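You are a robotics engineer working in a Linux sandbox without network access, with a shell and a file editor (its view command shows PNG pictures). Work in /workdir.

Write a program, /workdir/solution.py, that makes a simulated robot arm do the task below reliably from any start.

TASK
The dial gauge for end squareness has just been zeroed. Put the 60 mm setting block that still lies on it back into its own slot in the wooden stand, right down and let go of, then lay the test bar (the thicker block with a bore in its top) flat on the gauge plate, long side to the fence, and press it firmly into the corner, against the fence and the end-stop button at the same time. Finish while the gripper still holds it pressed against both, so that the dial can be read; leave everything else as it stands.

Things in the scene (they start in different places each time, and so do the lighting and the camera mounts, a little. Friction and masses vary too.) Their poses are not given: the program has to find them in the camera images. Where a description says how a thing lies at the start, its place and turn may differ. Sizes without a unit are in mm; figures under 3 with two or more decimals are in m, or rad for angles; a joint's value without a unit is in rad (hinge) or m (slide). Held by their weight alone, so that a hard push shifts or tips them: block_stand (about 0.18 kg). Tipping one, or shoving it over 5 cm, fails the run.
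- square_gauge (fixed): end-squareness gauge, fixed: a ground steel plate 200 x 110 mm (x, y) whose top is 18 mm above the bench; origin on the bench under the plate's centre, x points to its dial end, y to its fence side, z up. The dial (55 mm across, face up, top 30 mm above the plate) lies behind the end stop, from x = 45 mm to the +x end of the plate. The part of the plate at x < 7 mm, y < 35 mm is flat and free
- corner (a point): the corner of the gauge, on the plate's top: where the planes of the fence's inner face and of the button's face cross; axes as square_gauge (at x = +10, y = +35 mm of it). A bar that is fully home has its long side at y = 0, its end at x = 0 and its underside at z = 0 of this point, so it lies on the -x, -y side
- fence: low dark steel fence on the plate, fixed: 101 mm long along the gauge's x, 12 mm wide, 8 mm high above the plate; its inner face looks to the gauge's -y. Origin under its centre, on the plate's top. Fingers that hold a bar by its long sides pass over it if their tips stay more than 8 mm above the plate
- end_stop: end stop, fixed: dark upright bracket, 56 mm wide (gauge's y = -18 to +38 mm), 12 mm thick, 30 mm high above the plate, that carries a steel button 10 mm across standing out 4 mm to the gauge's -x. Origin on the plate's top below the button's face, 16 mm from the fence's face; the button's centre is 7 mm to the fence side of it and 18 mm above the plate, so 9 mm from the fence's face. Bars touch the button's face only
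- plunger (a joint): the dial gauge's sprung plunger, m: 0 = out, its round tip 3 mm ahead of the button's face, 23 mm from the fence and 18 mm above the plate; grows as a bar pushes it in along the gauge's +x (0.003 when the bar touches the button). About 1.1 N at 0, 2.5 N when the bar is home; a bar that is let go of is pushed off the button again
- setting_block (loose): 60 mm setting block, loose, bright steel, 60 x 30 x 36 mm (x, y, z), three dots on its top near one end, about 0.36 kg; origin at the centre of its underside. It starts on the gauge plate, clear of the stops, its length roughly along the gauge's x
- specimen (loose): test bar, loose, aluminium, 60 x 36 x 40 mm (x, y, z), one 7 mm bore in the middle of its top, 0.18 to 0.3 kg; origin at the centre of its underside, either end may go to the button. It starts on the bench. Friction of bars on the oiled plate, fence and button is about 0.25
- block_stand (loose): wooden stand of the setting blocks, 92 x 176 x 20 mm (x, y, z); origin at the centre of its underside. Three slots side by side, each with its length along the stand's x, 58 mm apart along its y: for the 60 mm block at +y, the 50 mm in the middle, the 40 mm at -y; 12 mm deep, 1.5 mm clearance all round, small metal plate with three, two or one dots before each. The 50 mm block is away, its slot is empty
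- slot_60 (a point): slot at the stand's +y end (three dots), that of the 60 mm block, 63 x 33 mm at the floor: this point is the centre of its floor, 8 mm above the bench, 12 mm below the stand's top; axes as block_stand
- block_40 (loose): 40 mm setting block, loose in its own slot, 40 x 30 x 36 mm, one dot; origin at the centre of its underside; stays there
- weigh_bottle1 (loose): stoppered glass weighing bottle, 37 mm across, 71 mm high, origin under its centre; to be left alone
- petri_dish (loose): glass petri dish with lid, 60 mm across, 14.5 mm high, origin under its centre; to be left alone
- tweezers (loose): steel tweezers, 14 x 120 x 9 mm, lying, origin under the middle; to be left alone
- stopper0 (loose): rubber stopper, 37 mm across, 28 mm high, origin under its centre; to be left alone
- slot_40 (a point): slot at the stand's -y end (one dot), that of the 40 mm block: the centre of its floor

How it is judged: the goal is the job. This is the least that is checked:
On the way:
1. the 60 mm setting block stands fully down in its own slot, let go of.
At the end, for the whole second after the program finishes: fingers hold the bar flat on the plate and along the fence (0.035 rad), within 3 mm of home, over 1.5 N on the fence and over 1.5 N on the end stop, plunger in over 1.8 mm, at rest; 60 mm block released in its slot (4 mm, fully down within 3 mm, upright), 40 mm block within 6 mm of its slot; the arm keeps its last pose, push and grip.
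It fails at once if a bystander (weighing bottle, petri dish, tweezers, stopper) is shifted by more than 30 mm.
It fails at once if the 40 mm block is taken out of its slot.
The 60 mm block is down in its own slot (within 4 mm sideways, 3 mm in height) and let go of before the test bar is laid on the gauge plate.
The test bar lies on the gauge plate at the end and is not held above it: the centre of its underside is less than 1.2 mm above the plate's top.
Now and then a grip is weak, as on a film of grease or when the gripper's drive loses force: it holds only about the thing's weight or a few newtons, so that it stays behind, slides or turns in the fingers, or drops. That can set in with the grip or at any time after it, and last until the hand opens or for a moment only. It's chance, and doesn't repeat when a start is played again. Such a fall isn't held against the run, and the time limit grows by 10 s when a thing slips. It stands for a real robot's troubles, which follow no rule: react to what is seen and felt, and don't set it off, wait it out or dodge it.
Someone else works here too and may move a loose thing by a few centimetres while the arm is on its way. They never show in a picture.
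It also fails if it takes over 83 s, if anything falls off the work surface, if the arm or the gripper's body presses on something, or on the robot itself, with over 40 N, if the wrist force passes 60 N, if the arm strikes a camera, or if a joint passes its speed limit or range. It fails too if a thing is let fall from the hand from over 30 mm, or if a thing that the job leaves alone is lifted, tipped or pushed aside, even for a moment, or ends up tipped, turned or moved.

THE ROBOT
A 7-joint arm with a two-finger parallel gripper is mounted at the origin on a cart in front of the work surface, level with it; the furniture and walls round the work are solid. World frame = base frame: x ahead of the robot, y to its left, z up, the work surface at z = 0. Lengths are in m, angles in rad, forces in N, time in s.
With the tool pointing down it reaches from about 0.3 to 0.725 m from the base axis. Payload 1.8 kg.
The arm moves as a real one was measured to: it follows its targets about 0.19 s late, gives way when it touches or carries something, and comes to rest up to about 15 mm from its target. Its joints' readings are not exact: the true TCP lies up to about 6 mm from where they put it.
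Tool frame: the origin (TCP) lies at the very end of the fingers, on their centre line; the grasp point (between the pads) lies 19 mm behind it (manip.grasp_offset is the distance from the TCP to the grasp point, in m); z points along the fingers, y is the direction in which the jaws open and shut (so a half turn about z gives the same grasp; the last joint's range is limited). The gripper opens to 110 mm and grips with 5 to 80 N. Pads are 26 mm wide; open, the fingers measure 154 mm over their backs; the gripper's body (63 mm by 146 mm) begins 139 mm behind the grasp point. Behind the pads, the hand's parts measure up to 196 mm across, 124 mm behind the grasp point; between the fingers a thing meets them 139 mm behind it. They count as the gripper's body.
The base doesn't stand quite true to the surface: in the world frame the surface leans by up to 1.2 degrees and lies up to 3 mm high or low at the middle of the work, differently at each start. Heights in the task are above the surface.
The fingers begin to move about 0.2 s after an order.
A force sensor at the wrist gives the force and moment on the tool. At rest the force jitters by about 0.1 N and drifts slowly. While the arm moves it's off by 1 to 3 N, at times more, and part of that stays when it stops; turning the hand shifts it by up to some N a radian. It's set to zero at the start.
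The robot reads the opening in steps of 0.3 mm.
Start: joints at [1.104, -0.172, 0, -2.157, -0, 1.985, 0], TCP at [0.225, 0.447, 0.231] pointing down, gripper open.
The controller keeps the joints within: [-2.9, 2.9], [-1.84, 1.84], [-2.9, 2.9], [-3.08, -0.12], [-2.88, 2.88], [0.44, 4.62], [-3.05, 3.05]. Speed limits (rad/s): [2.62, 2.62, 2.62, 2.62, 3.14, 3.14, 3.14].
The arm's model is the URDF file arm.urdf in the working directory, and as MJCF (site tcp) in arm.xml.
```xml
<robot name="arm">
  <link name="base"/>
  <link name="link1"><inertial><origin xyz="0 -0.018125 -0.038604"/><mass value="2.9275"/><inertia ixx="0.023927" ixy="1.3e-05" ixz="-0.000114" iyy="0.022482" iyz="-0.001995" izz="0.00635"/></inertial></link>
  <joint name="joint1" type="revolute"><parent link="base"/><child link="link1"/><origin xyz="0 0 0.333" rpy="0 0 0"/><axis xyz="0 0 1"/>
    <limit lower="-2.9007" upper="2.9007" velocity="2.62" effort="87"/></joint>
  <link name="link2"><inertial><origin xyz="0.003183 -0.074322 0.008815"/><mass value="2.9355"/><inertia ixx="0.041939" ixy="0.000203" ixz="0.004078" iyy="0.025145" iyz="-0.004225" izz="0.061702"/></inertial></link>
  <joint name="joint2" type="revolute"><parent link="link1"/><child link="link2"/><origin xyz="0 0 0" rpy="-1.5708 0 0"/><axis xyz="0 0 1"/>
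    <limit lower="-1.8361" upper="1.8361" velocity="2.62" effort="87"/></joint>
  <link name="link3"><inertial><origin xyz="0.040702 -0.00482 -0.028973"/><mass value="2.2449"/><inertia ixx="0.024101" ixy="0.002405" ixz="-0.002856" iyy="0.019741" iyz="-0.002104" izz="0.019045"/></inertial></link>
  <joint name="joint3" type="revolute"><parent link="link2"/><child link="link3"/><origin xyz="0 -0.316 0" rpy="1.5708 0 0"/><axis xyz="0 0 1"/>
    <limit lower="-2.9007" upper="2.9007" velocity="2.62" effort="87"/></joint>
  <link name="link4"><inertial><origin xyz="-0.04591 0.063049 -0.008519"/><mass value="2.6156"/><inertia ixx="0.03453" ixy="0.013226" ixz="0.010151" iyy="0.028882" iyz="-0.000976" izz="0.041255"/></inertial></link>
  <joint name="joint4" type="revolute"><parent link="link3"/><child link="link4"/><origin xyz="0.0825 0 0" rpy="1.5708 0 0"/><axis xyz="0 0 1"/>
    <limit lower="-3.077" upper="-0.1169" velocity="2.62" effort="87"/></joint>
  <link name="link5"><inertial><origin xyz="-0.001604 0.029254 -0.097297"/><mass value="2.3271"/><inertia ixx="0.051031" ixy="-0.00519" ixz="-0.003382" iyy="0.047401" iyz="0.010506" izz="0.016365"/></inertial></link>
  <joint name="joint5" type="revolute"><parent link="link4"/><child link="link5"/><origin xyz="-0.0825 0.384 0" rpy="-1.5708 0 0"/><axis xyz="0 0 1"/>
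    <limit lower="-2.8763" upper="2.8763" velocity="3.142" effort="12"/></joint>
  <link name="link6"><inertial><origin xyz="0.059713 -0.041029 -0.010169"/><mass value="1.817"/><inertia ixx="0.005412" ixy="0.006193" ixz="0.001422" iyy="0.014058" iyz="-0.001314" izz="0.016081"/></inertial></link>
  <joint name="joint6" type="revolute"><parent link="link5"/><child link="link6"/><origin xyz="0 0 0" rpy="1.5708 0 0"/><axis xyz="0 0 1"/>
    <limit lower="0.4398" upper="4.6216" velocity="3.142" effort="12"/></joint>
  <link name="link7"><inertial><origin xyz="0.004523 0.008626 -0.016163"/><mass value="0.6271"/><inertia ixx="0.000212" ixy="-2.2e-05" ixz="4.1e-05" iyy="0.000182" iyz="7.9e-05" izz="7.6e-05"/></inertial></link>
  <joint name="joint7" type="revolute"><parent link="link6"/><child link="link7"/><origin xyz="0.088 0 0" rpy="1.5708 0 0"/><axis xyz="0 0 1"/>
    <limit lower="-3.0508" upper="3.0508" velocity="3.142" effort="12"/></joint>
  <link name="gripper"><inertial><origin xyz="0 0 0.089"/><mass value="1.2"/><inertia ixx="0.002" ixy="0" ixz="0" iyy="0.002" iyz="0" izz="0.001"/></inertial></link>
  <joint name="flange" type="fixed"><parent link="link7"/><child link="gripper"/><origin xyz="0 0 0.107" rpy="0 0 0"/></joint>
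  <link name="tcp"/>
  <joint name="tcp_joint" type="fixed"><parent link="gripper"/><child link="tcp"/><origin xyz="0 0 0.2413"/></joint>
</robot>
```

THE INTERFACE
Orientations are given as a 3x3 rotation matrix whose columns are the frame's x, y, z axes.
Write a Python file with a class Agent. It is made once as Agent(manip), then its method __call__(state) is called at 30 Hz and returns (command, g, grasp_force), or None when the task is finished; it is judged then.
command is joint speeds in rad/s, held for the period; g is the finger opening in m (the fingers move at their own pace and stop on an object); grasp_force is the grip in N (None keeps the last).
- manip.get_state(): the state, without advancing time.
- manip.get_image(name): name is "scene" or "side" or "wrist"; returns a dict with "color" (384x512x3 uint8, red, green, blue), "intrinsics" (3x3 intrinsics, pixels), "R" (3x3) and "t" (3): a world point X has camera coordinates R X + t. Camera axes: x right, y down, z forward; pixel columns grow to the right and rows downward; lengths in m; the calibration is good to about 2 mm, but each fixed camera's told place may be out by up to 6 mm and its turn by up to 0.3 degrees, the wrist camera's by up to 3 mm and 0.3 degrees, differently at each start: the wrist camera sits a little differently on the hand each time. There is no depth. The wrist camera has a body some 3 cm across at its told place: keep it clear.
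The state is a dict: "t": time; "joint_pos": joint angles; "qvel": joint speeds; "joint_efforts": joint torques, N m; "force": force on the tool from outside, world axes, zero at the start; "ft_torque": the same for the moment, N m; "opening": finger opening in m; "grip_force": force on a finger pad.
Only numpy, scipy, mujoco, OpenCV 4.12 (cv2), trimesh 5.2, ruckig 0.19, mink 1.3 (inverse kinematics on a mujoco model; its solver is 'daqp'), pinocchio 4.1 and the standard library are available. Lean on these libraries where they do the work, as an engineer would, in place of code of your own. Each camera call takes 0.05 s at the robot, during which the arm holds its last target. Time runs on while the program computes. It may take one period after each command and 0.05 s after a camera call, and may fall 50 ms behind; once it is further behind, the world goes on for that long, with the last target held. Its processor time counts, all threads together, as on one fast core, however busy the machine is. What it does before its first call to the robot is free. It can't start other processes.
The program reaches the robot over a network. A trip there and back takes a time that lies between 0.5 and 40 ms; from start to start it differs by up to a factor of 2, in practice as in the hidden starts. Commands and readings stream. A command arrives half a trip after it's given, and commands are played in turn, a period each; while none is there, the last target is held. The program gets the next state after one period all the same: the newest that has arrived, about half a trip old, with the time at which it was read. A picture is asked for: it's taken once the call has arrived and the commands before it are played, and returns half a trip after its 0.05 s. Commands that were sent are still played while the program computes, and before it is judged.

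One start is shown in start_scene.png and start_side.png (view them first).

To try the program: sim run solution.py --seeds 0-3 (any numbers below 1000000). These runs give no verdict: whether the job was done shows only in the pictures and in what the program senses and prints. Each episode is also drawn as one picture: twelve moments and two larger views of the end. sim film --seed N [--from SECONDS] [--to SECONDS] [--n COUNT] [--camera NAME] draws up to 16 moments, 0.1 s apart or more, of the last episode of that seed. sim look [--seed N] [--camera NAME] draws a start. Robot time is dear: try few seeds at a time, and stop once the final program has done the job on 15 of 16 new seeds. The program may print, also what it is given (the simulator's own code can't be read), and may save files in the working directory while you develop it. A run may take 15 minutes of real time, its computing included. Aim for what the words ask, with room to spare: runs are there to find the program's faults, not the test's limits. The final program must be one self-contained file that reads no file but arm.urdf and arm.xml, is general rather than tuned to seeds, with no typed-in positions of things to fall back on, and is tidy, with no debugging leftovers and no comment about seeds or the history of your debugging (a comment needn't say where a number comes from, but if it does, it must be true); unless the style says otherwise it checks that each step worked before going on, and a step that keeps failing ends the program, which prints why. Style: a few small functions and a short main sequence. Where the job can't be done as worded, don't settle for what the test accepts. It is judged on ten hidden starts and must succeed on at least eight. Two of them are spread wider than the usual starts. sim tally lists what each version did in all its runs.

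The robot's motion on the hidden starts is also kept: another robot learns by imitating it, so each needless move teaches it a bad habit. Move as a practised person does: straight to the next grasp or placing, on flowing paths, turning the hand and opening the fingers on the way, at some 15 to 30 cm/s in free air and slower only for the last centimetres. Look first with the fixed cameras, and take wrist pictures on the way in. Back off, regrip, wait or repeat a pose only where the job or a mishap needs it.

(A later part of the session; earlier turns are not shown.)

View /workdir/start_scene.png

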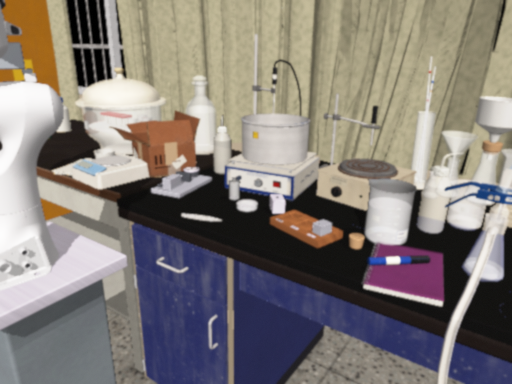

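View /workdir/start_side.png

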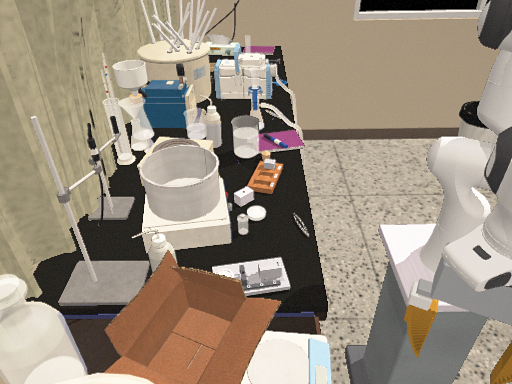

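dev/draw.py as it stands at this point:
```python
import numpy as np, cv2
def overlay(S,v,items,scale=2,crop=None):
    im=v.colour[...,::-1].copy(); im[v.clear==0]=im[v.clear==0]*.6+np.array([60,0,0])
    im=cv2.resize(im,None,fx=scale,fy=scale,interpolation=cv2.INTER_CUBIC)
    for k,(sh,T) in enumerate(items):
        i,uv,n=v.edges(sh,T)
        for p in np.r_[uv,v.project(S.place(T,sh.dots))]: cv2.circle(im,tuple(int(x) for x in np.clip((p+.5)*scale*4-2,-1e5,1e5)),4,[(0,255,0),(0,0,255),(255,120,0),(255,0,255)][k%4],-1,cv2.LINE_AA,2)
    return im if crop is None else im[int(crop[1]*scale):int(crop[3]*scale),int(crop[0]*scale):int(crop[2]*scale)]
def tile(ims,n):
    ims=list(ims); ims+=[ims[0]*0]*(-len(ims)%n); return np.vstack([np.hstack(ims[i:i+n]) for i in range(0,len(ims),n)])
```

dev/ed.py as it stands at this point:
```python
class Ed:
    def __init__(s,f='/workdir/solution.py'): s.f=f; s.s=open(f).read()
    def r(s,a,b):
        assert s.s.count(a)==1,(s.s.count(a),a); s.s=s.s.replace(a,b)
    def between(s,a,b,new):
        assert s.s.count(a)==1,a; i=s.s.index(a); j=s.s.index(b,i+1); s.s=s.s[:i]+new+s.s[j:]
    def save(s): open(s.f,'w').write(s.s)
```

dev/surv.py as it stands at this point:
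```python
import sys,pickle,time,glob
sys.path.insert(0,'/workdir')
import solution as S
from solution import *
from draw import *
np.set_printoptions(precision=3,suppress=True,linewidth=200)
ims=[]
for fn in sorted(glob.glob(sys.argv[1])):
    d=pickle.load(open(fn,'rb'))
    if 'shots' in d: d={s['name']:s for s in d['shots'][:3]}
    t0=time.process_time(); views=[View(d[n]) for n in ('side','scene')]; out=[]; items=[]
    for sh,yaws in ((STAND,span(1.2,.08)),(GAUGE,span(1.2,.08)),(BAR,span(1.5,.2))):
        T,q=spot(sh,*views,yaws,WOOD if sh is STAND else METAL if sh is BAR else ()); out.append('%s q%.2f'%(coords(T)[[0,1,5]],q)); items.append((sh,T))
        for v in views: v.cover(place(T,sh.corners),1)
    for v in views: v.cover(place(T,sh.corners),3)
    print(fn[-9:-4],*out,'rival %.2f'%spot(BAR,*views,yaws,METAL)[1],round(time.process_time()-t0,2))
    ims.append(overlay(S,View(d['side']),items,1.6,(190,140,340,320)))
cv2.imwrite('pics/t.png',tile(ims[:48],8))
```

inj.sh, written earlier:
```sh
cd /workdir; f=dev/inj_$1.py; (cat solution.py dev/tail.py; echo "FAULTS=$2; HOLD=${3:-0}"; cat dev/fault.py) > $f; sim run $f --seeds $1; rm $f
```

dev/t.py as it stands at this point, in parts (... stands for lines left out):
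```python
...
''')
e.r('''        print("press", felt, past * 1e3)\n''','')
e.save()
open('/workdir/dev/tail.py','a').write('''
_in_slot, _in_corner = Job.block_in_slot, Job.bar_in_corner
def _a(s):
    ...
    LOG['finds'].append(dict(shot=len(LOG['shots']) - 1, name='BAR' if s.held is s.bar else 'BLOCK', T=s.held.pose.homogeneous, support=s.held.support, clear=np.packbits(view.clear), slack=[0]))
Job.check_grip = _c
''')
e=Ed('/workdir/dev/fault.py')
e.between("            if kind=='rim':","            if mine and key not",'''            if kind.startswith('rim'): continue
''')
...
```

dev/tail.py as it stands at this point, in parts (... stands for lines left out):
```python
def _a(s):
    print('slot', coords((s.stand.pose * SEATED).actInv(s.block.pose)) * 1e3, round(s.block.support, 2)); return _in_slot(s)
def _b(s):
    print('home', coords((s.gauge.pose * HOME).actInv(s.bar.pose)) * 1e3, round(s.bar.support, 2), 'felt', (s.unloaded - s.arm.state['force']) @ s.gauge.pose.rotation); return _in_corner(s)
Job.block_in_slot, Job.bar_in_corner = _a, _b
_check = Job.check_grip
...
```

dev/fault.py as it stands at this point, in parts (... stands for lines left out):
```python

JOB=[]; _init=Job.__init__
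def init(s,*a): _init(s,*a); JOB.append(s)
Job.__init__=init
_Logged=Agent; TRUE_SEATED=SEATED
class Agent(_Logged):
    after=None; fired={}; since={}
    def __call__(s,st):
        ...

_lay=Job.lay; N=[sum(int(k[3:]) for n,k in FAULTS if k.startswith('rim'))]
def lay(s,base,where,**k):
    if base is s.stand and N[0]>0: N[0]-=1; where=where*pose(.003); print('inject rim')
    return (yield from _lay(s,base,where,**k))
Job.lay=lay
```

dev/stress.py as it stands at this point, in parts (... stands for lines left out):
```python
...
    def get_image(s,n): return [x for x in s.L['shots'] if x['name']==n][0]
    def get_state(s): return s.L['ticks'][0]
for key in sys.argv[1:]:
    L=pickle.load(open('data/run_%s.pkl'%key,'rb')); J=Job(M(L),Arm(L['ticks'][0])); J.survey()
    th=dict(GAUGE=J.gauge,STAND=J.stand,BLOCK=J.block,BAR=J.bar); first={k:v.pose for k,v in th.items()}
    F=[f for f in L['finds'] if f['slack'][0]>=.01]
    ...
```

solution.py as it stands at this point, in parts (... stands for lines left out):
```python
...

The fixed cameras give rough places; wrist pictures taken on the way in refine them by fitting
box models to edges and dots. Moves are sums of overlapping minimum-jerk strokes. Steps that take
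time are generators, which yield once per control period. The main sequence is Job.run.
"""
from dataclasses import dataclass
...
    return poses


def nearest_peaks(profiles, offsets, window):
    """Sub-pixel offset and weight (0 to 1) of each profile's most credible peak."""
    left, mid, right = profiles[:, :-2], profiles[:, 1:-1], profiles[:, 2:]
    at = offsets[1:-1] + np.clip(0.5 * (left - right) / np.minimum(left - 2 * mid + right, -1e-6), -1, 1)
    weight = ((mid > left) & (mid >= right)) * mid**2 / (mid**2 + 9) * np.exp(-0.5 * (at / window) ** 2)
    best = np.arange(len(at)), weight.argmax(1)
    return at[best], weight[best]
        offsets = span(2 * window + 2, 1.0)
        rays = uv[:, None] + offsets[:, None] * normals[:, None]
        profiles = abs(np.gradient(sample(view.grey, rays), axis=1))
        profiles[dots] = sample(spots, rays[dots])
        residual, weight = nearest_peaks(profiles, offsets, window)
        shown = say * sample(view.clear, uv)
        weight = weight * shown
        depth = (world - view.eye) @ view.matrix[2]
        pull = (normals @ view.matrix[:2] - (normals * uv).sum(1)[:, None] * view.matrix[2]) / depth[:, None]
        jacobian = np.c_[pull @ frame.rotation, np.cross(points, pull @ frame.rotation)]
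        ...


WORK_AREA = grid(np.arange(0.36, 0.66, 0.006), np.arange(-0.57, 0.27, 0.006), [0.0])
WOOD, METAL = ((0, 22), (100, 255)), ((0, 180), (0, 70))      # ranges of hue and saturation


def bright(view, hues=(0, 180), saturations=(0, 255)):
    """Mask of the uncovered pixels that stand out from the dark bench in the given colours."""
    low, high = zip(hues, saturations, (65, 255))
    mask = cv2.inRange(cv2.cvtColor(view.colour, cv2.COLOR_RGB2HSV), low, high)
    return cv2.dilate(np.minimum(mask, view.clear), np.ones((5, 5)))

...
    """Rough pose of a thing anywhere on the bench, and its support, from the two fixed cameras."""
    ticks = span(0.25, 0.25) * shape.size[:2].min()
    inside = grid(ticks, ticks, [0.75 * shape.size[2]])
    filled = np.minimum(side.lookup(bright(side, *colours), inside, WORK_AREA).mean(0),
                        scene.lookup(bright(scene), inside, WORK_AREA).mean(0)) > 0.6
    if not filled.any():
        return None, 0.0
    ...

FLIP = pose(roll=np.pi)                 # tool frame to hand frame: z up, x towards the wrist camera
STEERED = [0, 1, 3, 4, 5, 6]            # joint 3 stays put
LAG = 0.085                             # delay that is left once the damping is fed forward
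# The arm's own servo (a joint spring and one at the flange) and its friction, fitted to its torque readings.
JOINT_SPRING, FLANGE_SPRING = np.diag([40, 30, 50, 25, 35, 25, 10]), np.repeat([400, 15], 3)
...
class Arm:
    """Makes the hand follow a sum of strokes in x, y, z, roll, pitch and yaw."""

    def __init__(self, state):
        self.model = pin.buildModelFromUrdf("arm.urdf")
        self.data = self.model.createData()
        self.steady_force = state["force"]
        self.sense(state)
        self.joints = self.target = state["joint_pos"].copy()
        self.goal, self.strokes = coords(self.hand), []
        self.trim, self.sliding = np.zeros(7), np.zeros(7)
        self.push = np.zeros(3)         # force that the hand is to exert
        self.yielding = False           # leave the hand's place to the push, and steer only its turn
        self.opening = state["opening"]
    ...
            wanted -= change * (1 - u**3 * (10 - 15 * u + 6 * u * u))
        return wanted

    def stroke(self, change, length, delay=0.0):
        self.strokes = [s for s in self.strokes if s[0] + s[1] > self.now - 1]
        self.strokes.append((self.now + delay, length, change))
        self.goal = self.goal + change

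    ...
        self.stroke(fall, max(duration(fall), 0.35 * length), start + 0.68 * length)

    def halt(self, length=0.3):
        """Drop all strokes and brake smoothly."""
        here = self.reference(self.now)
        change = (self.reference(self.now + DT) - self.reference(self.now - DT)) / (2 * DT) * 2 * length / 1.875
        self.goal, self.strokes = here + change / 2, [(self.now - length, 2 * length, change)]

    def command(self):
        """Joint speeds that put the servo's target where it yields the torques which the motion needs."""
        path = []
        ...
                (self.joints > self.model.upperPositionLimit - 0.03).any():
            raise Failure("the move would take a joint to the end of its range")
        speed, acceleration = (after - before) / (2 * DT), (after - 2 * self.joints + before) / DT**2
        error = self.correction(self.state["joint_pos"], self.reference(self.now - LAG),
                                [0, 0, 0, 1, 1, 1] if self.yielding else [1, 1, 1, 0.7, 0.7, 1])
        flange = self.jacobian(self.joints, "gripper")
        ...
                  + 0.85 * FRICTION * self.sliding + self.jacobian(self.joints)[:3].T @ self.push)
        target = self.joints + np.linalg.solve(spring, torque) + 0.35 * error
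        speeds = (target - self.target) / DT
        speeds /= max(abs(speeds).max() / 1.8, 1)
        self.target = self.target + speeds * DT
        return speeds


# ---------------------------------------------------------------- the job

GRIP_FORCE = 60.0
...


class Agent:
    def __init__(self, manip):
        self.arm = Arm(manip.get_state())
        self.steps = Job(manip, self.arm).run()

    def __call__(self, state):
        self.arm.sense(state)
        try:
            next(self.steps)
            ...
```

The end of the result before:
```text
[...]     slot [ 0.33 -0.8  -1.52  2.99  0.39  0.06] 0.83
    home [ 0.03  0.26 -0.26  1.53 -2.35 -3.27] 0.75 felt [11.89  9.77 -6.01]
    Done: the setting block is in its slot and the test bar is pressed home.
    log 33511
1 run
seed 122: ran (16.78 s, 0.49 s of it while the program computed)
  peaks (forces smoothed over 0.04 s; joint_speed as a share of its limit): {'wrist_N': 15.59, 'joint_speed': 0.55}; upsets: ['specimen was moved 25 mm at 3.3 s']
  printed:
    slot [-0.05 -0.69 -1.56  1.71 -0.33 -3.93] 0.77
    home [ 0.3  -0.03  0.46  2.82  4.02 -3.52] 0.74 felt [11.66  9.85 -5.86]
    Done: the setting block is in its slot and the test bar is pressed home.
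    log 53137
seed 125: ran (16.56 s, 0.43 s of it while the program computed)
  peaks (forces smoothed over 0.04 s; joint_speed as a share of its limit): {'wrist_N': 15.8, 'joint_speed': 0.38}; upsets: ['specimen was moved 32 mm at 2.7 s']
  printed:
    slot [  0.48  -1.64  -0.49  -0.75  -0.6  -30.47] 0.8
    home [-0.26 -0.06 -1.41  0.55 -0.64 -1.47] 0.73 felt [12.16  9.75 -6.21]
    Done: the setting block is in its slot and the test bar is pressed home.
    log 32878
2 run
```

```bash
cd /workdir; python3 dev/show.py 32878 5 9.5; python3 dev/show.py 55458 6 15.5; cp pics/plot.png pics/p2.png;  python3 dev/show.py 55458 26 31; cat > dev/t.py <<'E'
import sys,pickle
sys.path.insert(0,'/workdir')
from solution import *
import solution as S
from draw import *
ims=[]
for key,sel in (('55458',[-3,-2,-1]),('32878',[None])):
    L=pickle.load(open('data/run_%s.pkl'%key,'rb'))
    F=[f for f in L['finds'] if f['name']=='BAR' and f['slack'][0]<.01] if sel[0] else [f for f in L['finds'] if f['name']=='BLOCK']
    for k in sel:
        f=F[k or -1]; v=View(L['shots'][f['shot']]); v.clear=np.unpackbits(f['clear']).reshape(384,512)
        ims.append(overlay(S,v,[(getattr(S,f['name']),pin.SE3(f['T']))],4.5,(170,150,280,310)))
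cv2.imwrite('pics/t.png',tile(ims,4))
E
python3 dev/t.py
```

View /workdir/pics/p2.png

View /workdir/pics/t.png

```text
7 6.05 z107 BLOCK(h) [ -3.1  -2.  -20.   -0.4 129.5  -2.5] 0.79 STAND [ 578.8 -342.7    2.5   -6.1   -3.   230.6] 0.79
8 6.40 z84 BLOCK(h) [ -3.   -1.8 -20.   -0.5 129.2  -2.3] 0.68 STAND [ 578.6 -342.6    2.4   -6.9   -3.   230.1] 0.82
9 6.55 z66 BLOCK(h) [ -3.   -1.7 -19.9  -0.5 128.8  -2.4] 0.73 STAND [ 578.9 -342.6    2.4   -6.7   -2.9  229.6] 0.83
10 8.37 z27 STAND [ 579.  -342.4    1.9   -5.6   -2.8  232.3] 0.82 BLOCK [ 566.  -287.8    7.6   -6.2   -3.5  201.8] 0.80
7 6.19 z82 BLOCK(h) [ -0.4  -0.7 -18.9  -0.4  13.8  -2.4] 0.77 STAND [ 534.2 -310.8   -2.4    2.3    1.3   51.4] 0.68
8 6.34 z61 BLOCK(h) [ -0.5  -0.7 -19.1  -0.5  14.1  -3.2] 0.74 STAND [ 534.4 -310.6   -2.4    2.3    1.3   51.5] 0.67
9 7.27 z29 BLOCK(h) [ -8.1   0.4 -35.5  -0.8  13.6  -3.1] 0.52 STAND [ 534.7 -310.2   -2.7    2.1    1.4   50.6] 0.72
10 7.64 z42 BLOCK(h) [ -8.4   0.7 -35.8  -0.9  13.5  -3.2] 0.55 STAND [ 534.7 -310.5   -2.5    2.     1.2   50.5] 0.70
11 10.72 z30 STAND [ 534.7 -310.3   -2.5    2.6    1.7   50.2] 0.82 BLOCK [ 542.2 -254.2   17.8    3.4    0.4   52.2] 0.61
12 11.68 z37 BLOCK(h) [ -1.5  -2.1 -18.3   0.   36.8  -0.2] 0.56
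13 11.72 z37 BLOCK(h) [ -1.2  -2.1 -17.5   0.1  36.4  -0.3] 0.54 STAND [ 534.7 -311.3   -2.5    1.5    1.5   49. ] 0.63
14 12.04 z42 BLOCK(h) [ -0.9  -2.3 -17.    0.1  36.2  -0.6] 0.59 STAND [ 534.7 -311.5   -2.5    1.4    1.6   48.8] 0.65
15 12.83 z35 BLOCK(h) [ -0.7  -2.4 -16.5   0.1  35.9  -1.3] 0.47 STAND [ 534.6 -311.1   -2.7    1.3    1.8   49.4] 0.64
16 13.08 z37 BLOCK(h) [ -0.6  -2.5 -16.4   0.1  35.8  -1.7] 0.49 STAND [ 534.6 -311.1   -2.6    1.4    1.7   49.1] 0.64
17 13.73 z36 BLOCK(h) [  0.8  -2.9 -12.9   0.1  35.9  -2.5] 0.48 STAND [ 534.6 -311.    -2.6    1.5    1.9   48.8] 0.64
18 13.97 z35 BLOCK(h) [  0.8  -2.9 -12.9   0.1  35.9  -2.5] 0.45 STAND [ 534.6 -311.    -2.7    1.5    1.8   49.4] 0.62
32 26.60 z108 BAR(h) [  1.   -1.  -18.    0.2   8.7   0.4] 0.79 GAUGE [ 531.9   57.1   -2.9    7.1    7.4 -110.5] 0.87
33 26.98 z93 BAR(h) [  0.9  -0.7 -18.2   0.2   9.2   1.1] 0.59 GAUGE [ 532.9   56.2   -1.     6.5    3.5 -111.6] 0.85
34 27.14 z74 BAR(h) [  0.8  -0.7 -18.4   0.2   9.7   1.7] 0.56 GAUGE [ 533.3   56.5   -1.     5.     0.8 -111.2] 0.85
35 29.82 z35 BAR(h) [  0.1  -0.5 -19.6   0.2  10.9   2.6] 0.45 GAUGE [ 534.3   57.4   -0.7    4.3   -2.8 -110.5] 0.81
```

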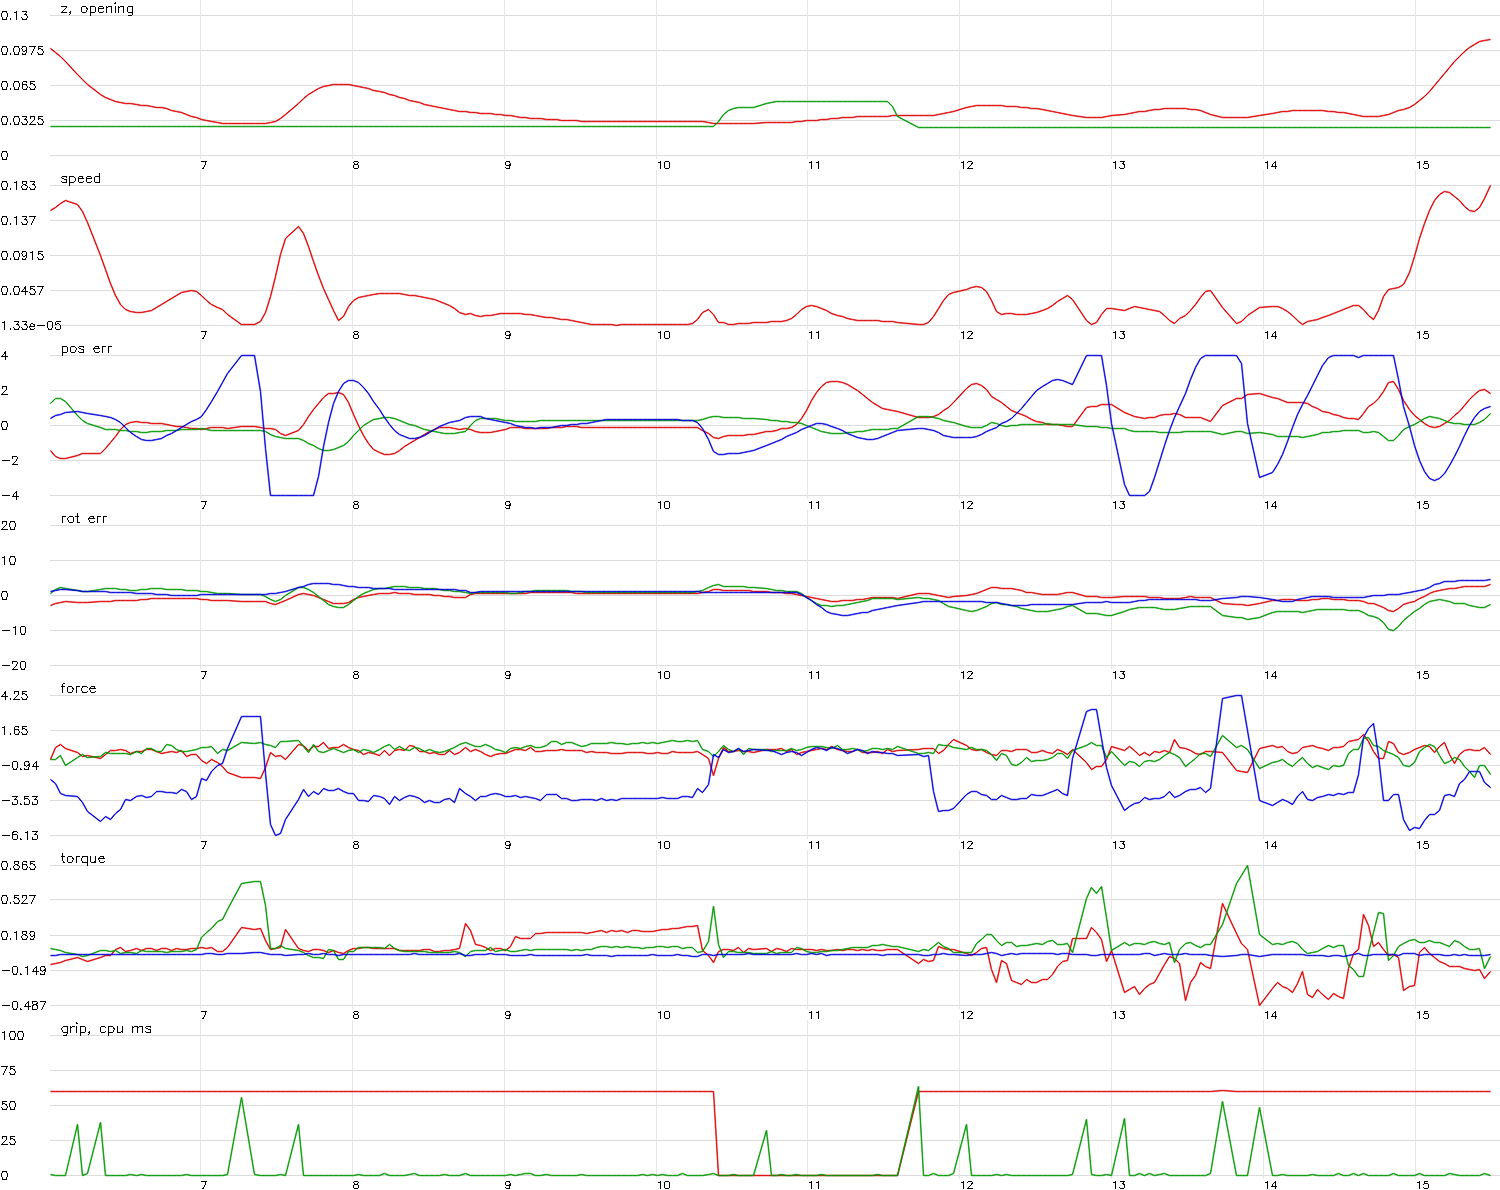

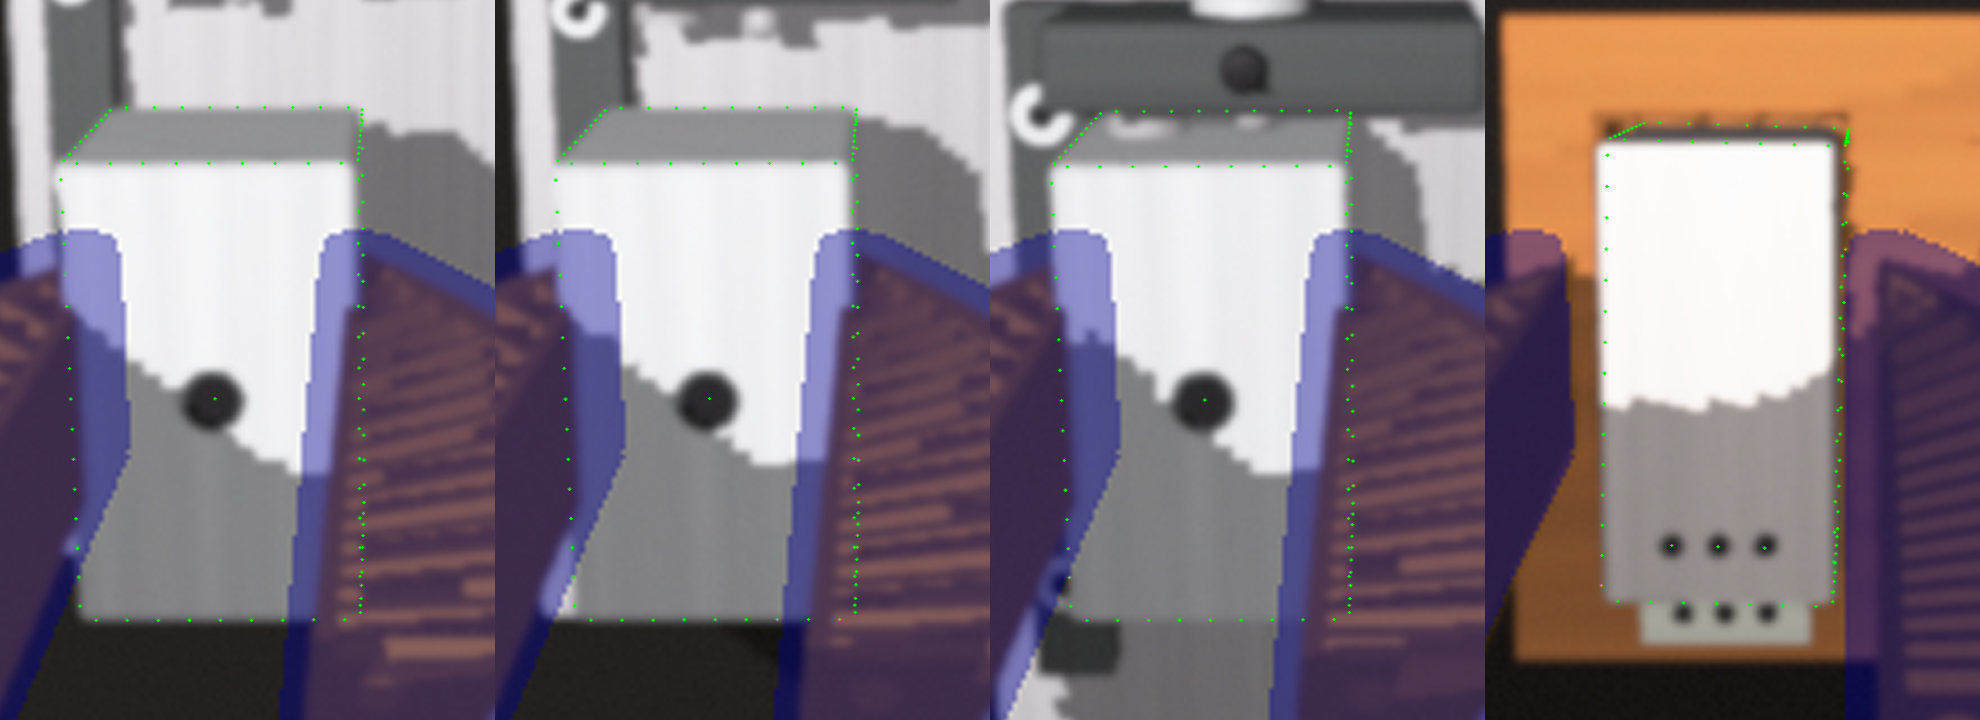

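```bash
cd /workdir; cat > dev/t.py <<'E'
from ed import Ed
e=Ed()
e.r('''        profiles[dots] = sample(spots, rays[dots])
        residual, weight = nearest_peaks(profiles, offsets, window)
''','''        profiles[dots] = sample(spots, rays[dots])
        windows = np.full((len(points), 1), float(window))
        windows[dots] = max(window, shape.dot_size / (3 * MM))      # a shadow across a large dot shifts its peak
        residual, weight = nearest_peaks(profiles, offsets, windows)
''')
e.r("def nearest_peaks(profiles, offsets, window):","def nearest_peaks(profiles, offsets, windows):"); e.r("(at / window) ** 2","(at / windows) ** 2")
e.r("The main sequence is Job.run.","The main sequence is Job.run, near the end.")
e.r('''    def __init__(self, state):
        self.model = pin.buildModelFromUrdf("arm.urdf")
        self.data = self.model.createData()
        self.steady_force = state["force"]
''','''    def __init__(self, manip):
        self.model = pin.buildModelFromUrdf("arm.urdf")
        self.data = self.model.createData()
        state = manip.get_state()
        self.steady_force = state["force"]
''')
e.r("        self.trim, self.sliding = np.zeros(7), np.zeros(7)\n","        self.trim = np.zeros(7)         # integrated torque that takes out the tracking error\n        self.sliding = np.zeros(7)      # direction in which each joint's friction is made up for\n")
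e.r('''    def stroke(self, change, length, delay=0.0):
''','''    def stroke(self, change, length, delay=0.0):
        """Add a minimum-jerk change of the coordinates that takes `length` seconds."""
''')
e.r('''        change = (self.reference(self.now + DT) - self.reference(self.now - DT)) / (2 * DT) * 2 * length / 1.875
''','''        speed = (self.reference(self.now + DT) - self.reference(self.now - DT)) / (2 * DT)
        change = speed * 2 * length / 1.875     # the second half of a stroke that peaks at this speed
''')
e.r('"""Drop all strokes and brake smoothly."""','"""Drop all strokes and brake smoothly within `length` seconds."""')
e.between("    def command(self):","        error = self.correction(self.state",'''    def advance(self):
        """Move the reference joints on by a period; return their speeds and accelerations."""
        path = []
        for ahead in range(3):
            wanted, joints = self.reference(self.now + ahead * DT), self.joints
            for _ in range(2):
                joints = joints + self.correction(joints, wanted)
            path.append(joints)
        before, self.joints, after = path
        if np.minimum(after - self.model.lowerPositionLimit, self.model.upperPositionLimit - after).min() < 0.03:
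            raise Failure("the move would take a joint to the end of its range")
        return (after - before) / (2 * DT), (after - 2 * self.joints + before) / DT**2

    def command(self):
        """Joint speeds that put the servo's target where it yields the torques which the motion needs."""
        speed, acceleration = self.advance()
''')
e.r("abs(speeds).max() / 1.8","abs(speeds).max() / MAX_JOINT_SPEED")
e.r("LAG = 0.085 ","MAX_JOINT_SPEED = 1.8\nLAG = 0.085 ")
i=e.s.index("# ---------------------------------------------------------------- the job")
e.s=e.s[:i]+'''# ---------------------------------------------------------------- scene

SLOT = pose(0, 58 * MM, 8 * MM)                         # in the stand
SEATED = SLOT * pose(-0.5 * MM, -0.3 * MM, -1.5 * MM)   # where the camera sees a block midway between its walls
HOME = pose(-20 * MM, 17 * MM, 18 * MM)                 # in the gauge: the bar in the corner,
LANDING = pose(-7 * MM, -3.5 * MM) * HOME               # the bar just clear of plunger and fence,
SPARE = pose(-45 * MM, 0, 18 * MM)                      # and the middle of the plate's free part
SEEN_IN_HAND, SEEN_SLID = 0.45, 0.62                    # least support for a held thing, in place or shifted
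FINGER = np.array([(x, y, z) for y, z in [(0, 0), (4, 0), (24, 38), (46, 87), (50, 175), (0, 175)]
                   for x in (-14, 14)]) * MM            # hull of one finger, from the middle of its tip


@dataclass
class Thing:
    name: str
    shape: Shape
    reach: float                        # a search looks this far from the last known pose,
    yaws: np.ndarray                    # and tries these turns
    needs: float                        # least support for a sighting
    weight: float = 0.0                 # of the things that get carried
    pose: pin.SE3 = None
    support: float = 0.0                # in the last picture
    fell: bool = False                  # and so may not be lying flat


class Scene:
    """Where the things are, kept up to date from pictures."""

    def __init__(self, manip, arm):
        self.manip, self.arm = manip, arm
        either_way = np.r_[span(0.5, 0.1), np.pi + span(0.5, 0.1)]
        self.gauge = Thing("gauge", GAUGE, reach=0.04, yaws=span(0.1, 0.05), needs=0.45)
        self.stand = Thing("stand", STAND, reach=0.075, yaws=span(0.3, 0.06), needs=0.47)
        self.block = Thing("setting block", BLOCK, reach=0.05, yaws=either_way, needs=0.5, weight=3.5)
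        self.bar = Thing("test bar", BAR, reach=0.075, yaws=span(0.6, 0.12), needs=0.58, weight=2.4)
        self.held = self.grip = None    # the thing in the hand, and its pose in the hand frame
        self.mount = None               # the hand's pose in the wrist camera's frame

    def shoot(self, camera):
        shot = self.manip.get_image(camera)
        self.arm.sense(self.manip.get_state())
        return shot

    def survey(self):
        """Find the things roughly with the fixed cameras, and learn how the wrist camera is mounted."""
        views, shot = [View(self.shoot(name)) for name in ("side", "scene")], self.shoot("wrist")
        self.mount = pin.SE3(shot["R"], shot["t"]) * self.arm.hand
        for thing, yaws, colours in [(self.stand, span(1.2, 0.08), WOOD),
                                     (self.gauge, span(1.2, 0.08), ANY_COLOUR),
                                     (self.bar, span(1.6, 0.2), METAL)]:
            thing.pose, support = spot(thing.shape, *views, yaws, colours)
            if support < 0.35:
                raise Failure(f"the fixed cameras do not show the {thing.name}")
            for view in views:
                view.cover(place(thing.pose, thing.shape.corners), 1)
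        self.block.pose = self.gauge.pose * SPARE       # it lies on the plate; the wrist camera will tell where

    def picture(self, just_gripped=False):
        """A wrist view with the hand covered up; it also brings the pose of a held thing up to date."""
        shot = self.shoot("wrist")
        view, hand = View(shot), pin.SE3(shot["R"], shot["t"]).actInv(self.mount)
        for side in (1, -1):
            view.cover(place(hand, (FINGER + [0, self.arm.state["opening"] / 2, 0]) * [1, side, 1]), 5)
        if self.held:
            self.check_grip(view, hand, just_gripped)
            view.cover(place(self.held.pose, self.held.shape.corners), 5)
        return view

    def check_grip(self, view, hand, just_gripped):
        """Closing fingers shift a thing sideways; later it can only slide along them, which moves its dots."""
        shape, expected, needs = self.held.shape, hand * self.grip, SEEN_IN_HAND
        if just_gripped:
            shifts, slack = grid(span(0.01, 0.002), span(0.004, 0.002), [0]), [0.005, 0.003, 0.0005]
        else:
            shifts, slack = grid(span(0.016, 0.002), [0], np.arange(-0.016, 0.005, 0.002)), [0.005, 0.0003, 0.001]
        slack += [0.001, 0.002, 0.002]
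        seen = fit(shape, view, expected, slack)
        moved = view.project(place(seen.pose, shape.dots)) - view.project(place(expected, shape.dots))
        if seen.support < needs or abs(moved).max() > 1.5:
            seen = find(shape, view, expected, [expected], shifts @ hand.rotation.T, slack)
        if np.linalg.norm(seen.pose.translation - expected.translation) > 5 * MM:
            needs = SEEN_SLID
        if seen.support > needs:
            self.grip = hand.actInv(seen.pose)
        self.held.pose, self.held.support = hand * self.grip, seen.support * (seen.support > needs)

    def levelled(self, frame, height=None):
        """The pose made parallel to the surface, whose lean the gauge shows, and put at a height above it."""
        x, y, z, _, _, yaw = coords(self.gauge.pose.actInv(frame))
        return self.gauge.pose * pose(x, y, z if height is None else height, yaw=yaw)

    def ground(self, points):
        """Height above the bench of what a thing would rest on at each of the points."""
        on_gauge, on_stand = (place(base.pose.inverse(), points)[..., :2] for base in (self.gauge, self.stand))
        return np.select([(abs(on_gauge) < GAUGE.size[:2] / 2).all(-1),
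                          (abs(on_stand - SLOT.translation[:2]) < 4 * MM).all(-1),
                          (abs(on_stand) < STAND.size[:2] / 2).all(-1)],
                         [GAUGE.size[2], SLOT.translation[2], STAND.size[2]])

    def sight(self, thing, view, reach=None, yaws=None):
        """Update a thing's pose from a wrist view, though it may have been moved; False if it is not seen."""
        last, ticks = self.levelled(thing.pose), span(reach or thing.reach, 0.003)
        shifts = grid(ticks, ticks, [0])
        shifts = shifts[np.linalg.norm(shifts, axis=1) <= ticks[-1]]
        tilt = 0.005 if thing is self.gauge else 0.002
        slack = [0.01, 0.01, 0.003, tilt, tilt, 0.1]
        if thing.weight:
            ground = float(self.ground(last.translation))
            if ground == GAUGE.size[2]:
                last = self.levelled(last, ground)
            if ground:                  # on the plate or in the slot, the lower edges hardly show the height
                slack[2] = 0.0003
            shifts[:, 2] = self.ground(place(last, shifts)) - ground
            tops = view.project(place(last, shifts + thing.shape.size[2] * UP))
            shifts = shifts[sample(bright(view, WOOD), tops) == 0]      # the stand's labels bear dots too
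        turns = [last * pose(yaw=yaw) for yaw in (thing.yaws if yaws is None else yaws)]
        found, thing.support, _ = find(thing.shape, view, last, turns, shifts @ last.rotation.T, slack)
        if thing.support > thing.needs:
            thing.pose = found
        return thing.support > thing.needs

    def look(self, thing, reach=None):
        """Sight a thing in a new wrist picture; first the gauge or stand, if the thing lies on it."""
        view = self.picture()
        for base in (self.gauge, self.stand) if thing.weight else ():
            relative = base.pose.actInv(thing.pose)
            if (abs(relative.translation[:2]) < base.shape.size[:2] / 2).all() and self.sight(base, view):
                thing.pose = base.pose * relative
        return self.sight(thing, view, reach)

    def block_in_slot(self):
        x, y, z, _, _, yaw = coords((self.stand.pose * SEATED).actInv(self.block.pose))
        return np.hypot(x, y) < 3.5 * MM and z < 3 * MM and abs(np.sin(yaw)) < 0.08

    def bar_in_corner(self):
        x, y, z, *angles = coords((self.gauge.pose * HOME).actInv(self.bar.pose))
        return self.bar.support > 0 and max(abs(x), abs(y), z) < 3 * MM and abs(np.sin(angles)).max() < 0.03


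# ---------------------------------------------------------------- the job

GRIP_FORCE = 60.0
WIDE_OPEN = 110 * MM
PAD_GIVE = 2.3 * MM                     # the opening reads this much less than a gripped thing's width
TIP_HEIGHT = 18.5 * MM                  # finger tips above a held thing's underside: clear of fence and stand
CLEAR_HEIGHT = 88 * MM                  # passes over the weighing bottle
PRESS = np.array([12.0, 10.0, -6.0])    # force on end stop, fence and plate, in the gauge's axes


def hand_for(frame, grip):
    """Hand coordinates that have a thing at the pose, whichever way round keeps the camera outwards."""
    return min((coords(frame * pose(yaw=yaw) * grip.inverse()) for yaw in (0, np.pi)), key=lambda c: abs(c[5]))


class Job:
    def __init__(self, arm, scene):
        self.arm, self.scene = arm, scene
        self.unloaded = None            # wrist force with the held thing hanging free

    def run(self):
        self.scene.survey()
        yield
        yield from self.persist(self.shelve_block, self.scene.block)
        yield from self.persist(self.seat_bar, self.scene.bar)

    def persist(self, step, thing):
        for tries_left in reversed(range(5)):
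            try:
                return (yield from step())
            except Mishap as mishap:
                print(f"{self.arm.now:.1f} s: {mishap}")
            if tries_left:
                yield from self.recover(thing)
        raise Failure(f"five tries with the {thing.name} went wrong")

    def shelve_block(self):
        scene = self.scene
        if scene.block.support > 0.75 and scene.block_in_slot():    # it fell right into place
            return
        yield from self.pick(scene.block, scene.stand)
        for _ in range(2):
            height = yield from self.lay(scene.stand, SEATED, rim=12 * MM, tolerance=0.7 * MM)
            if abs(height) < 4 * MM:
                break
            print(f"{self.arm.now:.1f} s: the setting block missed its slot")
        else:
            yield from self.lay(scene.gauge, SPARE, rim=8 * MM, tolerance=3 * MM)
            raise Mishap("the setting block may sit askew in the fingers")
        yield from self.release()
        if not (scene.look(scene.block) and scene.block_in_slot()):
            raise Mishap("the setting block is not seen down in its slot")

    def seat_bar(self):
        scene = self.scene
        yield from self.pick(scene.bar, scene.gauge)
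        as_gripped = scene.grip
        height = yield from self.lay(scene.gauge, LANDING, rim=8 * MM, tolerance=1.8 * MM)
        fell, scene.bar.fell = scene.bar.fell, False
        if fell or height > 5 * MM or np.linalg.norm(as_gripped.translation - scene.grip.translation) > 6 * MM:
            raise Mishap("the test bar may sit askew in the fingers")
        yield from self.press()
        scene.look(scene.gauge)
        if not scene.bar_in_corner():
            raise Mishap("the test bar is not seen square in the corner")

    def tick(self):
        """Let a period pass, and notice if the held thing is gone."""
        yield
        held = self.scene.held
        if held and self.arm.state["opening"] < held.shape.size[1] - 8 * MM:
            held.fell = True
            raise Mishap(f"the {held.name} slipped out of the fingers")

    def wait(self, seconds, until=lambda: False):
        end = self.arm.now + seconds
        while self.arm.now < end and not until():
            yield from self.tick()

    def approach(self, thing, aim):
        """Travel to aim(), which wrist pictures of the thing keep correcting; return while still arriving."""
        arm, held, misses = self.arm, self.scene.held, 0

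        def arriving():
            return arm.time_left() < 0.4 and np.linalg.norm(arm.hand.translation - arm.goal[:3]) < 25 * MM

        arm.travel(aim(), CLEAR_HEIGHT + (TIP_HEIGHT if held else 0))
        yield from self.wait(arm.time_left(), lambda: np.linalg.norm(arm.hand.translation[:2] - arm.goal[:2]) < 0.07)
        for _ in range(16):
            seen, close = self.scene.look(thing, thing.reach + 0.03 * misses), arriving()
            misses = 0 if seen else misses + close
            if misses == 3:
                break
            if seen:
                change = aim() - arm.goal
                if not held:
                    arm.opening = thing.shape.size[1] + 20 * MM
                if close and abs(change[:3]).max() < 4 * MM and abs(change[3:]).max() < 0.04:
                    return arm.stroke(change, 0.3)
                arm.stroke(change, max(duration(change), arm.time_left() - 0.3))
            yield from self.wait(0.1)
            yield from self.wait(0.17, lambda: not close and arriving())
        raise (Failure if held else Mishap)(f"no steady sight of the {thing.name}")

    def pick(self, thing, destination):
        arm = self.arm
        # Far out, the hand leans back to keep its camera away from the apparatus at the back of the bench.
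        lean = np.clip(3 * (max(thing.pose.translation[0], destination.pose.translation[0]) - 0.53), 0, 0.2)

        def grasp():
            hand = hand_for(self.scene.levelled(thing.pose), pose(z=-TIP_HEIGHT - 10 * MM * lean))
            return coords(pose(*hand) * pose(pitch=-lean * np.cos(hand[5])))

        if np.linalg.norm(grasp()[:3] - arm.hand.translation) > 12 * MM:
            yield from self.approach(thing, lambda: grasp() + vertical(thing.shape.size[2]))
        thing.fell &= thing.support < 0.85      # an outline that fits all round shows that it lies flat
        free = arm.steady_force
        arm.move(grasp(), 0.7)
        while arm.time_left() > 0.1:
            yield
            if arm.state["force"][2] - free[2] > 6:
                raise Mishap(f"a finger came down on something at the {thing.name}")
        yield from self.close_on(thing)

    def close_on(self, thing):
        arm, scene = self.arm, self.scene
        arm.opening = 0.0
        yield from self.wait(1.0, lambda: arm.state["grip_force"] > 0.8 * GRIP_FORCE)
        if abs(arm.state["opening"] + PAD_GIVE - thing.shape.size[1]) > 3 * MM:
            raise Mishap(f"the fingers did not close on the long sides of the {thing.name}")
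        x, _, z, _, pitch, yaw = coords(arm.hand.actInv(thing.pose))
        scene.held, scene.grip = thing, pose(x, 0, z, 0, pitch, np.pi * round(yaw / np.pi))
        scene.picture(just_gripped=True)
        arm.push = thing.weight * UP

    def lay(self, base, where, rim, tolerance):
        """Carry the held thing to a place on the base, line it up within the tolerance above the rim that it
        has to pass, and lower it until it rests. Return how far above the place that was."""
        arm, scene = self.arm, self.scene
        yield from self.approach(base, lambda: hand_for(base.pose * where, scene.grip) + vertical(rim + 13 * MM))
        goal = hand_for(base.pose * where, scene.grip)
        arm.move(goal + vertical(rim + 4 * MM), 0.7)
        yield from self.wait(0.2)
        yield from self.wait(1.3, lambda: abs(arm.hand.translation[:2] - goal[:2]).max() < tolerance)
        arm.move(goal, 0.75)
        arm.stroke(vertical(-9 * MM), 1.3, 0.35)
        yield from self.wait(0.6, lambda: arm.hand.translation[2] < goal[2] + rim + 2 * MM)
        yield from self.touch_down()
        return arm.hand.translation[2] - goal[2]

    def touch_down(self):
        """Stop the descent that is under way as soon as the held thing is felt to rest."""
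        arm = self.arm
        self.unloaded, free_trim = arm.steady_force, arm.trim
        while arm.state["force"][2] - self.unloaded[2] < 2.8:
            if arm.time_left() < -0.5:
                raise Mishap(f"nothing is felt under the {self.scene.held.name}")
            yield from self.tick()
        arm.halt(0.05)
        arm.stroke(vertical(arm.hand.translation[2] - arm.goal[2]), 0.2)
        arm.trim = free_trim

    def release(self):
        arm, scene = self.arm, self.scene
        if scene.held:
            scene.held.pose, scene.held = arm.hand * scene.grip, None
        arm.opening = min(arm.state["opening"] + 18 * MM, WIDE_OPEN)
        arm.push, arm.yielding = np.zeros(3), False
        yield from self.wait(1.0, lambda: arm.state["opening"] > arm.opening - 5 * MM)

    def press(self):
        """Slide the bar into the corner, and build up the push until both stops bear it with the hand at rest."""
        arm, gauge, start, borne = self.arm, self.scene.gauge.pose, self.arm.now, []
        home = hand_for(gauge * HOME, self.scene.grip)
        home[2] = arm.goal[2]
        arm.move(home, 0.7)
        arm.yielding = True
        while len(borne) < 12 or np.linalg.norm(borne[-1] - borne[-12]) > 0.4 * MM:
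            felt = (self.unloaded - arm.state["force"]) @ gauge.rotation
            wanted = PRESS * np.minimum(arm.now - start + np.array([0, 0, 0.5]), 1)
            arm.push = arm.push + 3 * DT * gauge.rotation @ (wanted - felt)
            yield from self.tick()
            past = (arm.hand.translation - home[:3]) @ gauge.rotation
            if past[:2].max() > 5 * MM or abs(past[2]) > 3 * MM or arm.now > start + 5:
                raise Mishap("the test bar does not bear the push")
            borne = borne + [past] if abs(felt - PRESS).max() < 2 else []

    def recover(self, thing):
        """Stop, let go, and find the thing again: from here if it shows, else from higher up."""
        arm, scene = self.arm, self.scene
        arm.halt()
        if arm.yielding:
            arm.move(coords(arm.hand), 0.2)
        yield from self.release()
        thing.pose = scene.levelled(thing.pose, float(scene.ground(thing.pose.translation)))
        arm.opening = max(arm.opening, thing.shape.size[1] + 20 * MM)
        yield from self.wait(max(arm.time_left(), 0.2))
        if scene.look(thing):
            return
        for height in 0.13, 0.24:
            arm.travel(np.r_[thing.pose.translation[:2] - [0.04, 0], height, 0, 0, 0], CLEAR_HEIGHT)
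            yield from self.wait(arm.time_left(), lambda: arm.hand.translation[2] > CLEAR_HEIGHT)
            arm.opening = WIDE_OPEN
            yield from self.wait(max(arm.time_left(), 0.5))
            if scene.sight(thing, scene.picture(), reach=height, yaws=span(np.pi, 0.12)):
                return
        raise Failure(f"the {thing.name} is not seen upright anywhere near where it was left")


class Agent:
    def __init__(self, manip):
        self.arm = Arm(manip)
        self.steps = Job(self.arm, Scene(manip, self.arm)).run()

    def __call__(self, state):
        self.arm.sense(state)
        try:
            next(self.steps)
            return self.arm.command(), self.arm.opening, GRIP_FORCE
        except StopIteration:
            print("Done: the setting block is in its slot and the test bar is pressed home.")
        except Failure as failure:
            print(f"Stopped: {failure}.")
        return None
'''
e.between("WOOD, METAL =","    mask = cv2.inRange",'''WOOD, METAL, ANY_COLOUR = ((0, 22), (100, 255)), ((0, 180), (0, 70)), ((0, 180), (0, 255))    # hue, saturation


def bright(view, colours):
    """Mask of the uncovered pixels that stand out from the dark bench in the given colours."""
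    low, high = zip(*colours, (65, 255))
''')
e.r("bright(side, *colours)","bright(side, colours)"); e.r("bright(scene)","bright(scene, ANY_COLOUR)")
e.save()
e=Ed('/workdir/dev/tail.py'); e.s=e.s.replace("Job.","Scene.").replace("(s.unloaded -","(JOB[0].unloaded -")+'''
JOB=[]; _init=Job.__init__
def _i(s,*a): _init(s,*a); JOB.append(s)
Job.__init__=_i
'''; e.save()
e=Ed('/workdir/dev/fault.py'); e.between("JOB=[]","_Logged=",""); e.r("J=JOB[0];","J=JOB[0].scene;"); e.r("base is s.stand","base is s.scene.stand"); e.save()
e=Ed('/workdir/dev/stress.py'); e.r("J=Job(M(L),Arm(L['ticks'][0]))","J=Scene(M(L),Arm(M(L)))"); e.save()
e=Ed('/workdir/dev/surv.py'); e.r("else ())","else ANY_COLOUR)"); e.save()
E
python3 dev/t.py; awk 'length>120' solution.py; wc -l solution.py; OMP_NUM_THREADS=1 python3 dev/surv.py 'data/start*' | awk '{for(i=1;i<=NF;i++) if($i=="rival") print $(i-1), $(i+1)}' | sort | awk 'NR<4{print} {if($2>m)m=$2} END{print "max rival",m}'; OMP_NUM_THREADS=1 python3 dev/stress.py 35073 31227 58450 49563 27433 39689 53234 55965 | tail -25
sh dev/inj.sh 102 "[('block','rim1'),('bar','press')]" 1 | grep -v drawn &  sh dev/inj.sh 124 "[('block','low'),('bar','low')]" | grep -v drawn; wait
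```

```text
779 solution.py
q0.71 0.46
q0.75 0.34
q0.75 0.35
max rival 0.60
   3 BLOCK miss [-40.17  17.     1.46   0.    -0.    61.59] 0.42 vs 0.60 [-40.17  17.     1.46  61.59]
31227 survey err gauge [ 5.76  1.51  1.07 -2.52 -1.3  53.84] stand [  1.15   1.47  -7.22   2.35  -4.08 -13.26]
   11 BAR miss [ -0.89  -9.79   1.6    0.     0.   117.96] 0.57 vs 0.55 [ -0.89  -9.79   1.6  117.96]
   11 BAR miss [  33.6   -29.12   -0.17    0.      0.   -208.13] 0.57 vs 0.55 [  33.6   -29.12   -0.17 -208.13]
   11 BAR WRONG [-102.19   71.54    2.18    2.79   -1.46 -275.48] 0.66 vs 0.55 [-43.17  52.24   3.81 197.74]
   11 BAR miss [-55.75  -4.25  -2.07   0.     0.   104.35] 0.31 vs 0.55 [-55.75  -4.25  -2.07 104.35]
   11 BAR WRONG [-103.28   71.74    0.6     2.77   -1.54 -270.99] 0.66 vs 0.55 [ -39.42   51.91    1.04 -246.91]
   11 BAR miss [ 16.65 -47.7    1.28   0.     0.    93.71] 0.58 vs 0.55 [ 16.65 -47.7    1.28  93.71]
58450 survey err gauge [-2.76 -4.27 -0.48  2.58 -0.11 -5.08] stand [  1.09 -10.74  -3.83   8.47  -5.55  -8.6 ]
49563 survey err gauge [ 11.35  18.02  -1.58   8.16 -16.21  50.17] stand [  7.62  17.9   -1.72  10.05 -17.46 -12.4 ]
27433 survey err gauge [ 0.32  5.82 -3.52  3.15 -9.76  1.34] stand [  6.52  10.54  -2.31   0.09 -10.72 -15.34]
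39689 survey err gauge [ 9.2   5.54  4.71  7.04  9.86 12.65] stand [15.26  9.27 -1.43  7.43  8.6  -2.  ]
   3 GAUGE WRONG [ 2.59 -2.03  4.55 -1.71 -8.92 -5.1 ] 0.71 vs 0.67 [ 3.54 13.41  0.97 49.61]
   3 GAUGE WRONG [ 2.51 -2.23  3.89 -0.68 -6.61 -7.12] 0.70 vs 0.67 [ 5.15 -3.47 -7.21 34.96]
   3 GAUGE WRONG [ 2.57 -2.07  4.56 -0.65 -8.81 -5.72] 0.70 vs 0.67 [-18.18  -2.81   1.01 -53.34]
   3 GAUGE WRONG [ 2.53 -2.17  4.11 -1.07 -7.4  -6.73] 0.70 vs 0.67 [-17.25  21.72  -5.6  -48.22]
   3 GAUGE WRONG [ 2.64 -2.04  4.72 -0.19 -8.91 -5.48] 0.71 vs 0.67 [-15.12 -13.22   3.18   9.79]
   3 GAUGE WRONG [ 2.58 -2.14  4.29 -0.59 -7.5  -6.53] 0.70 vs 0.67 [ 4.7  28.84 -2.25 27.04]
   11 BAR miss [ -20.97   39.31    3.29    0.      0.   -195.17] 0.58 vs 0.59 [ -20.97   39.31    3.29 -195.17]
53234 survey err gauge [ 5.54 -3.37 -4.8   4.46  2.42 34.49] stand [-1.02  6.93 -2.87  7.28  3.12 -1.83]
55965 survey err gauge [-2.28 -2.65 -2.06  1.08 -4.32 32.19] stand [ -3.84   1.11  -6.17   0.89 -15.3   -0.68]
GAUGE 132 good/wrong/miss/ms [ 0.95  0.05  0.   25.96]
BLOCK 174 good/wrong/miss/ms [ 0.99  0.    0.01 21.79]
STAND 180 good/wrong/miss/ms [ 1.    0.    0.   30.93]
BAR 102 good/wrong/miss/ms [ 0.93  0.02  0.05 20.92]
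seed 124: ran (18.15 s, 1.52 s of it while the program computed)
  peaks (forces smoothed over 0.04 s; joint_speed as a share of its limit): {'wrist_N': 12.45, 'joint_speed': 0.42}
  printed:
    inject ('block', 'low') 9.26
    9.9 s: the setting block slipped out of the fingers
    13.5 s: the fingers did not close on the long sides of the setting block
    Stopped: the setting block is not seen upright anywhere near where it was left.
    log 33511
1 run
seed 102: ran (23.35 s, 0.55 s of it while the program computed)
  peaks (forces smoothed over 0.04 s; joint_speed as a share of its limit): {'wrist_N': 16.62, 'joint_speed': 0.28}; upsets: ['specimen was moved 26 mm at 2.7 s']
  printed:
    inject rim
    6.9 s: the setting block missed its slot
    slot [  0.12  -0.83  -0.59   1.55  -1.12 -17.22] 0.79
    inject ('bar', 'press') 14.38
    16.0 s: the test bar does not bear the push
    home [-0.56  0.06 -2.04  4.21  1.18  0.44] 0.66 felt [12.15  9.85 -6.21]
    Done: the setting block is in its slot and the test bar is pressed home.
    log 55458
    hold: force/pos change [0.21 0.15 0.14 0.01 0.01 0.  ]
1 run
```

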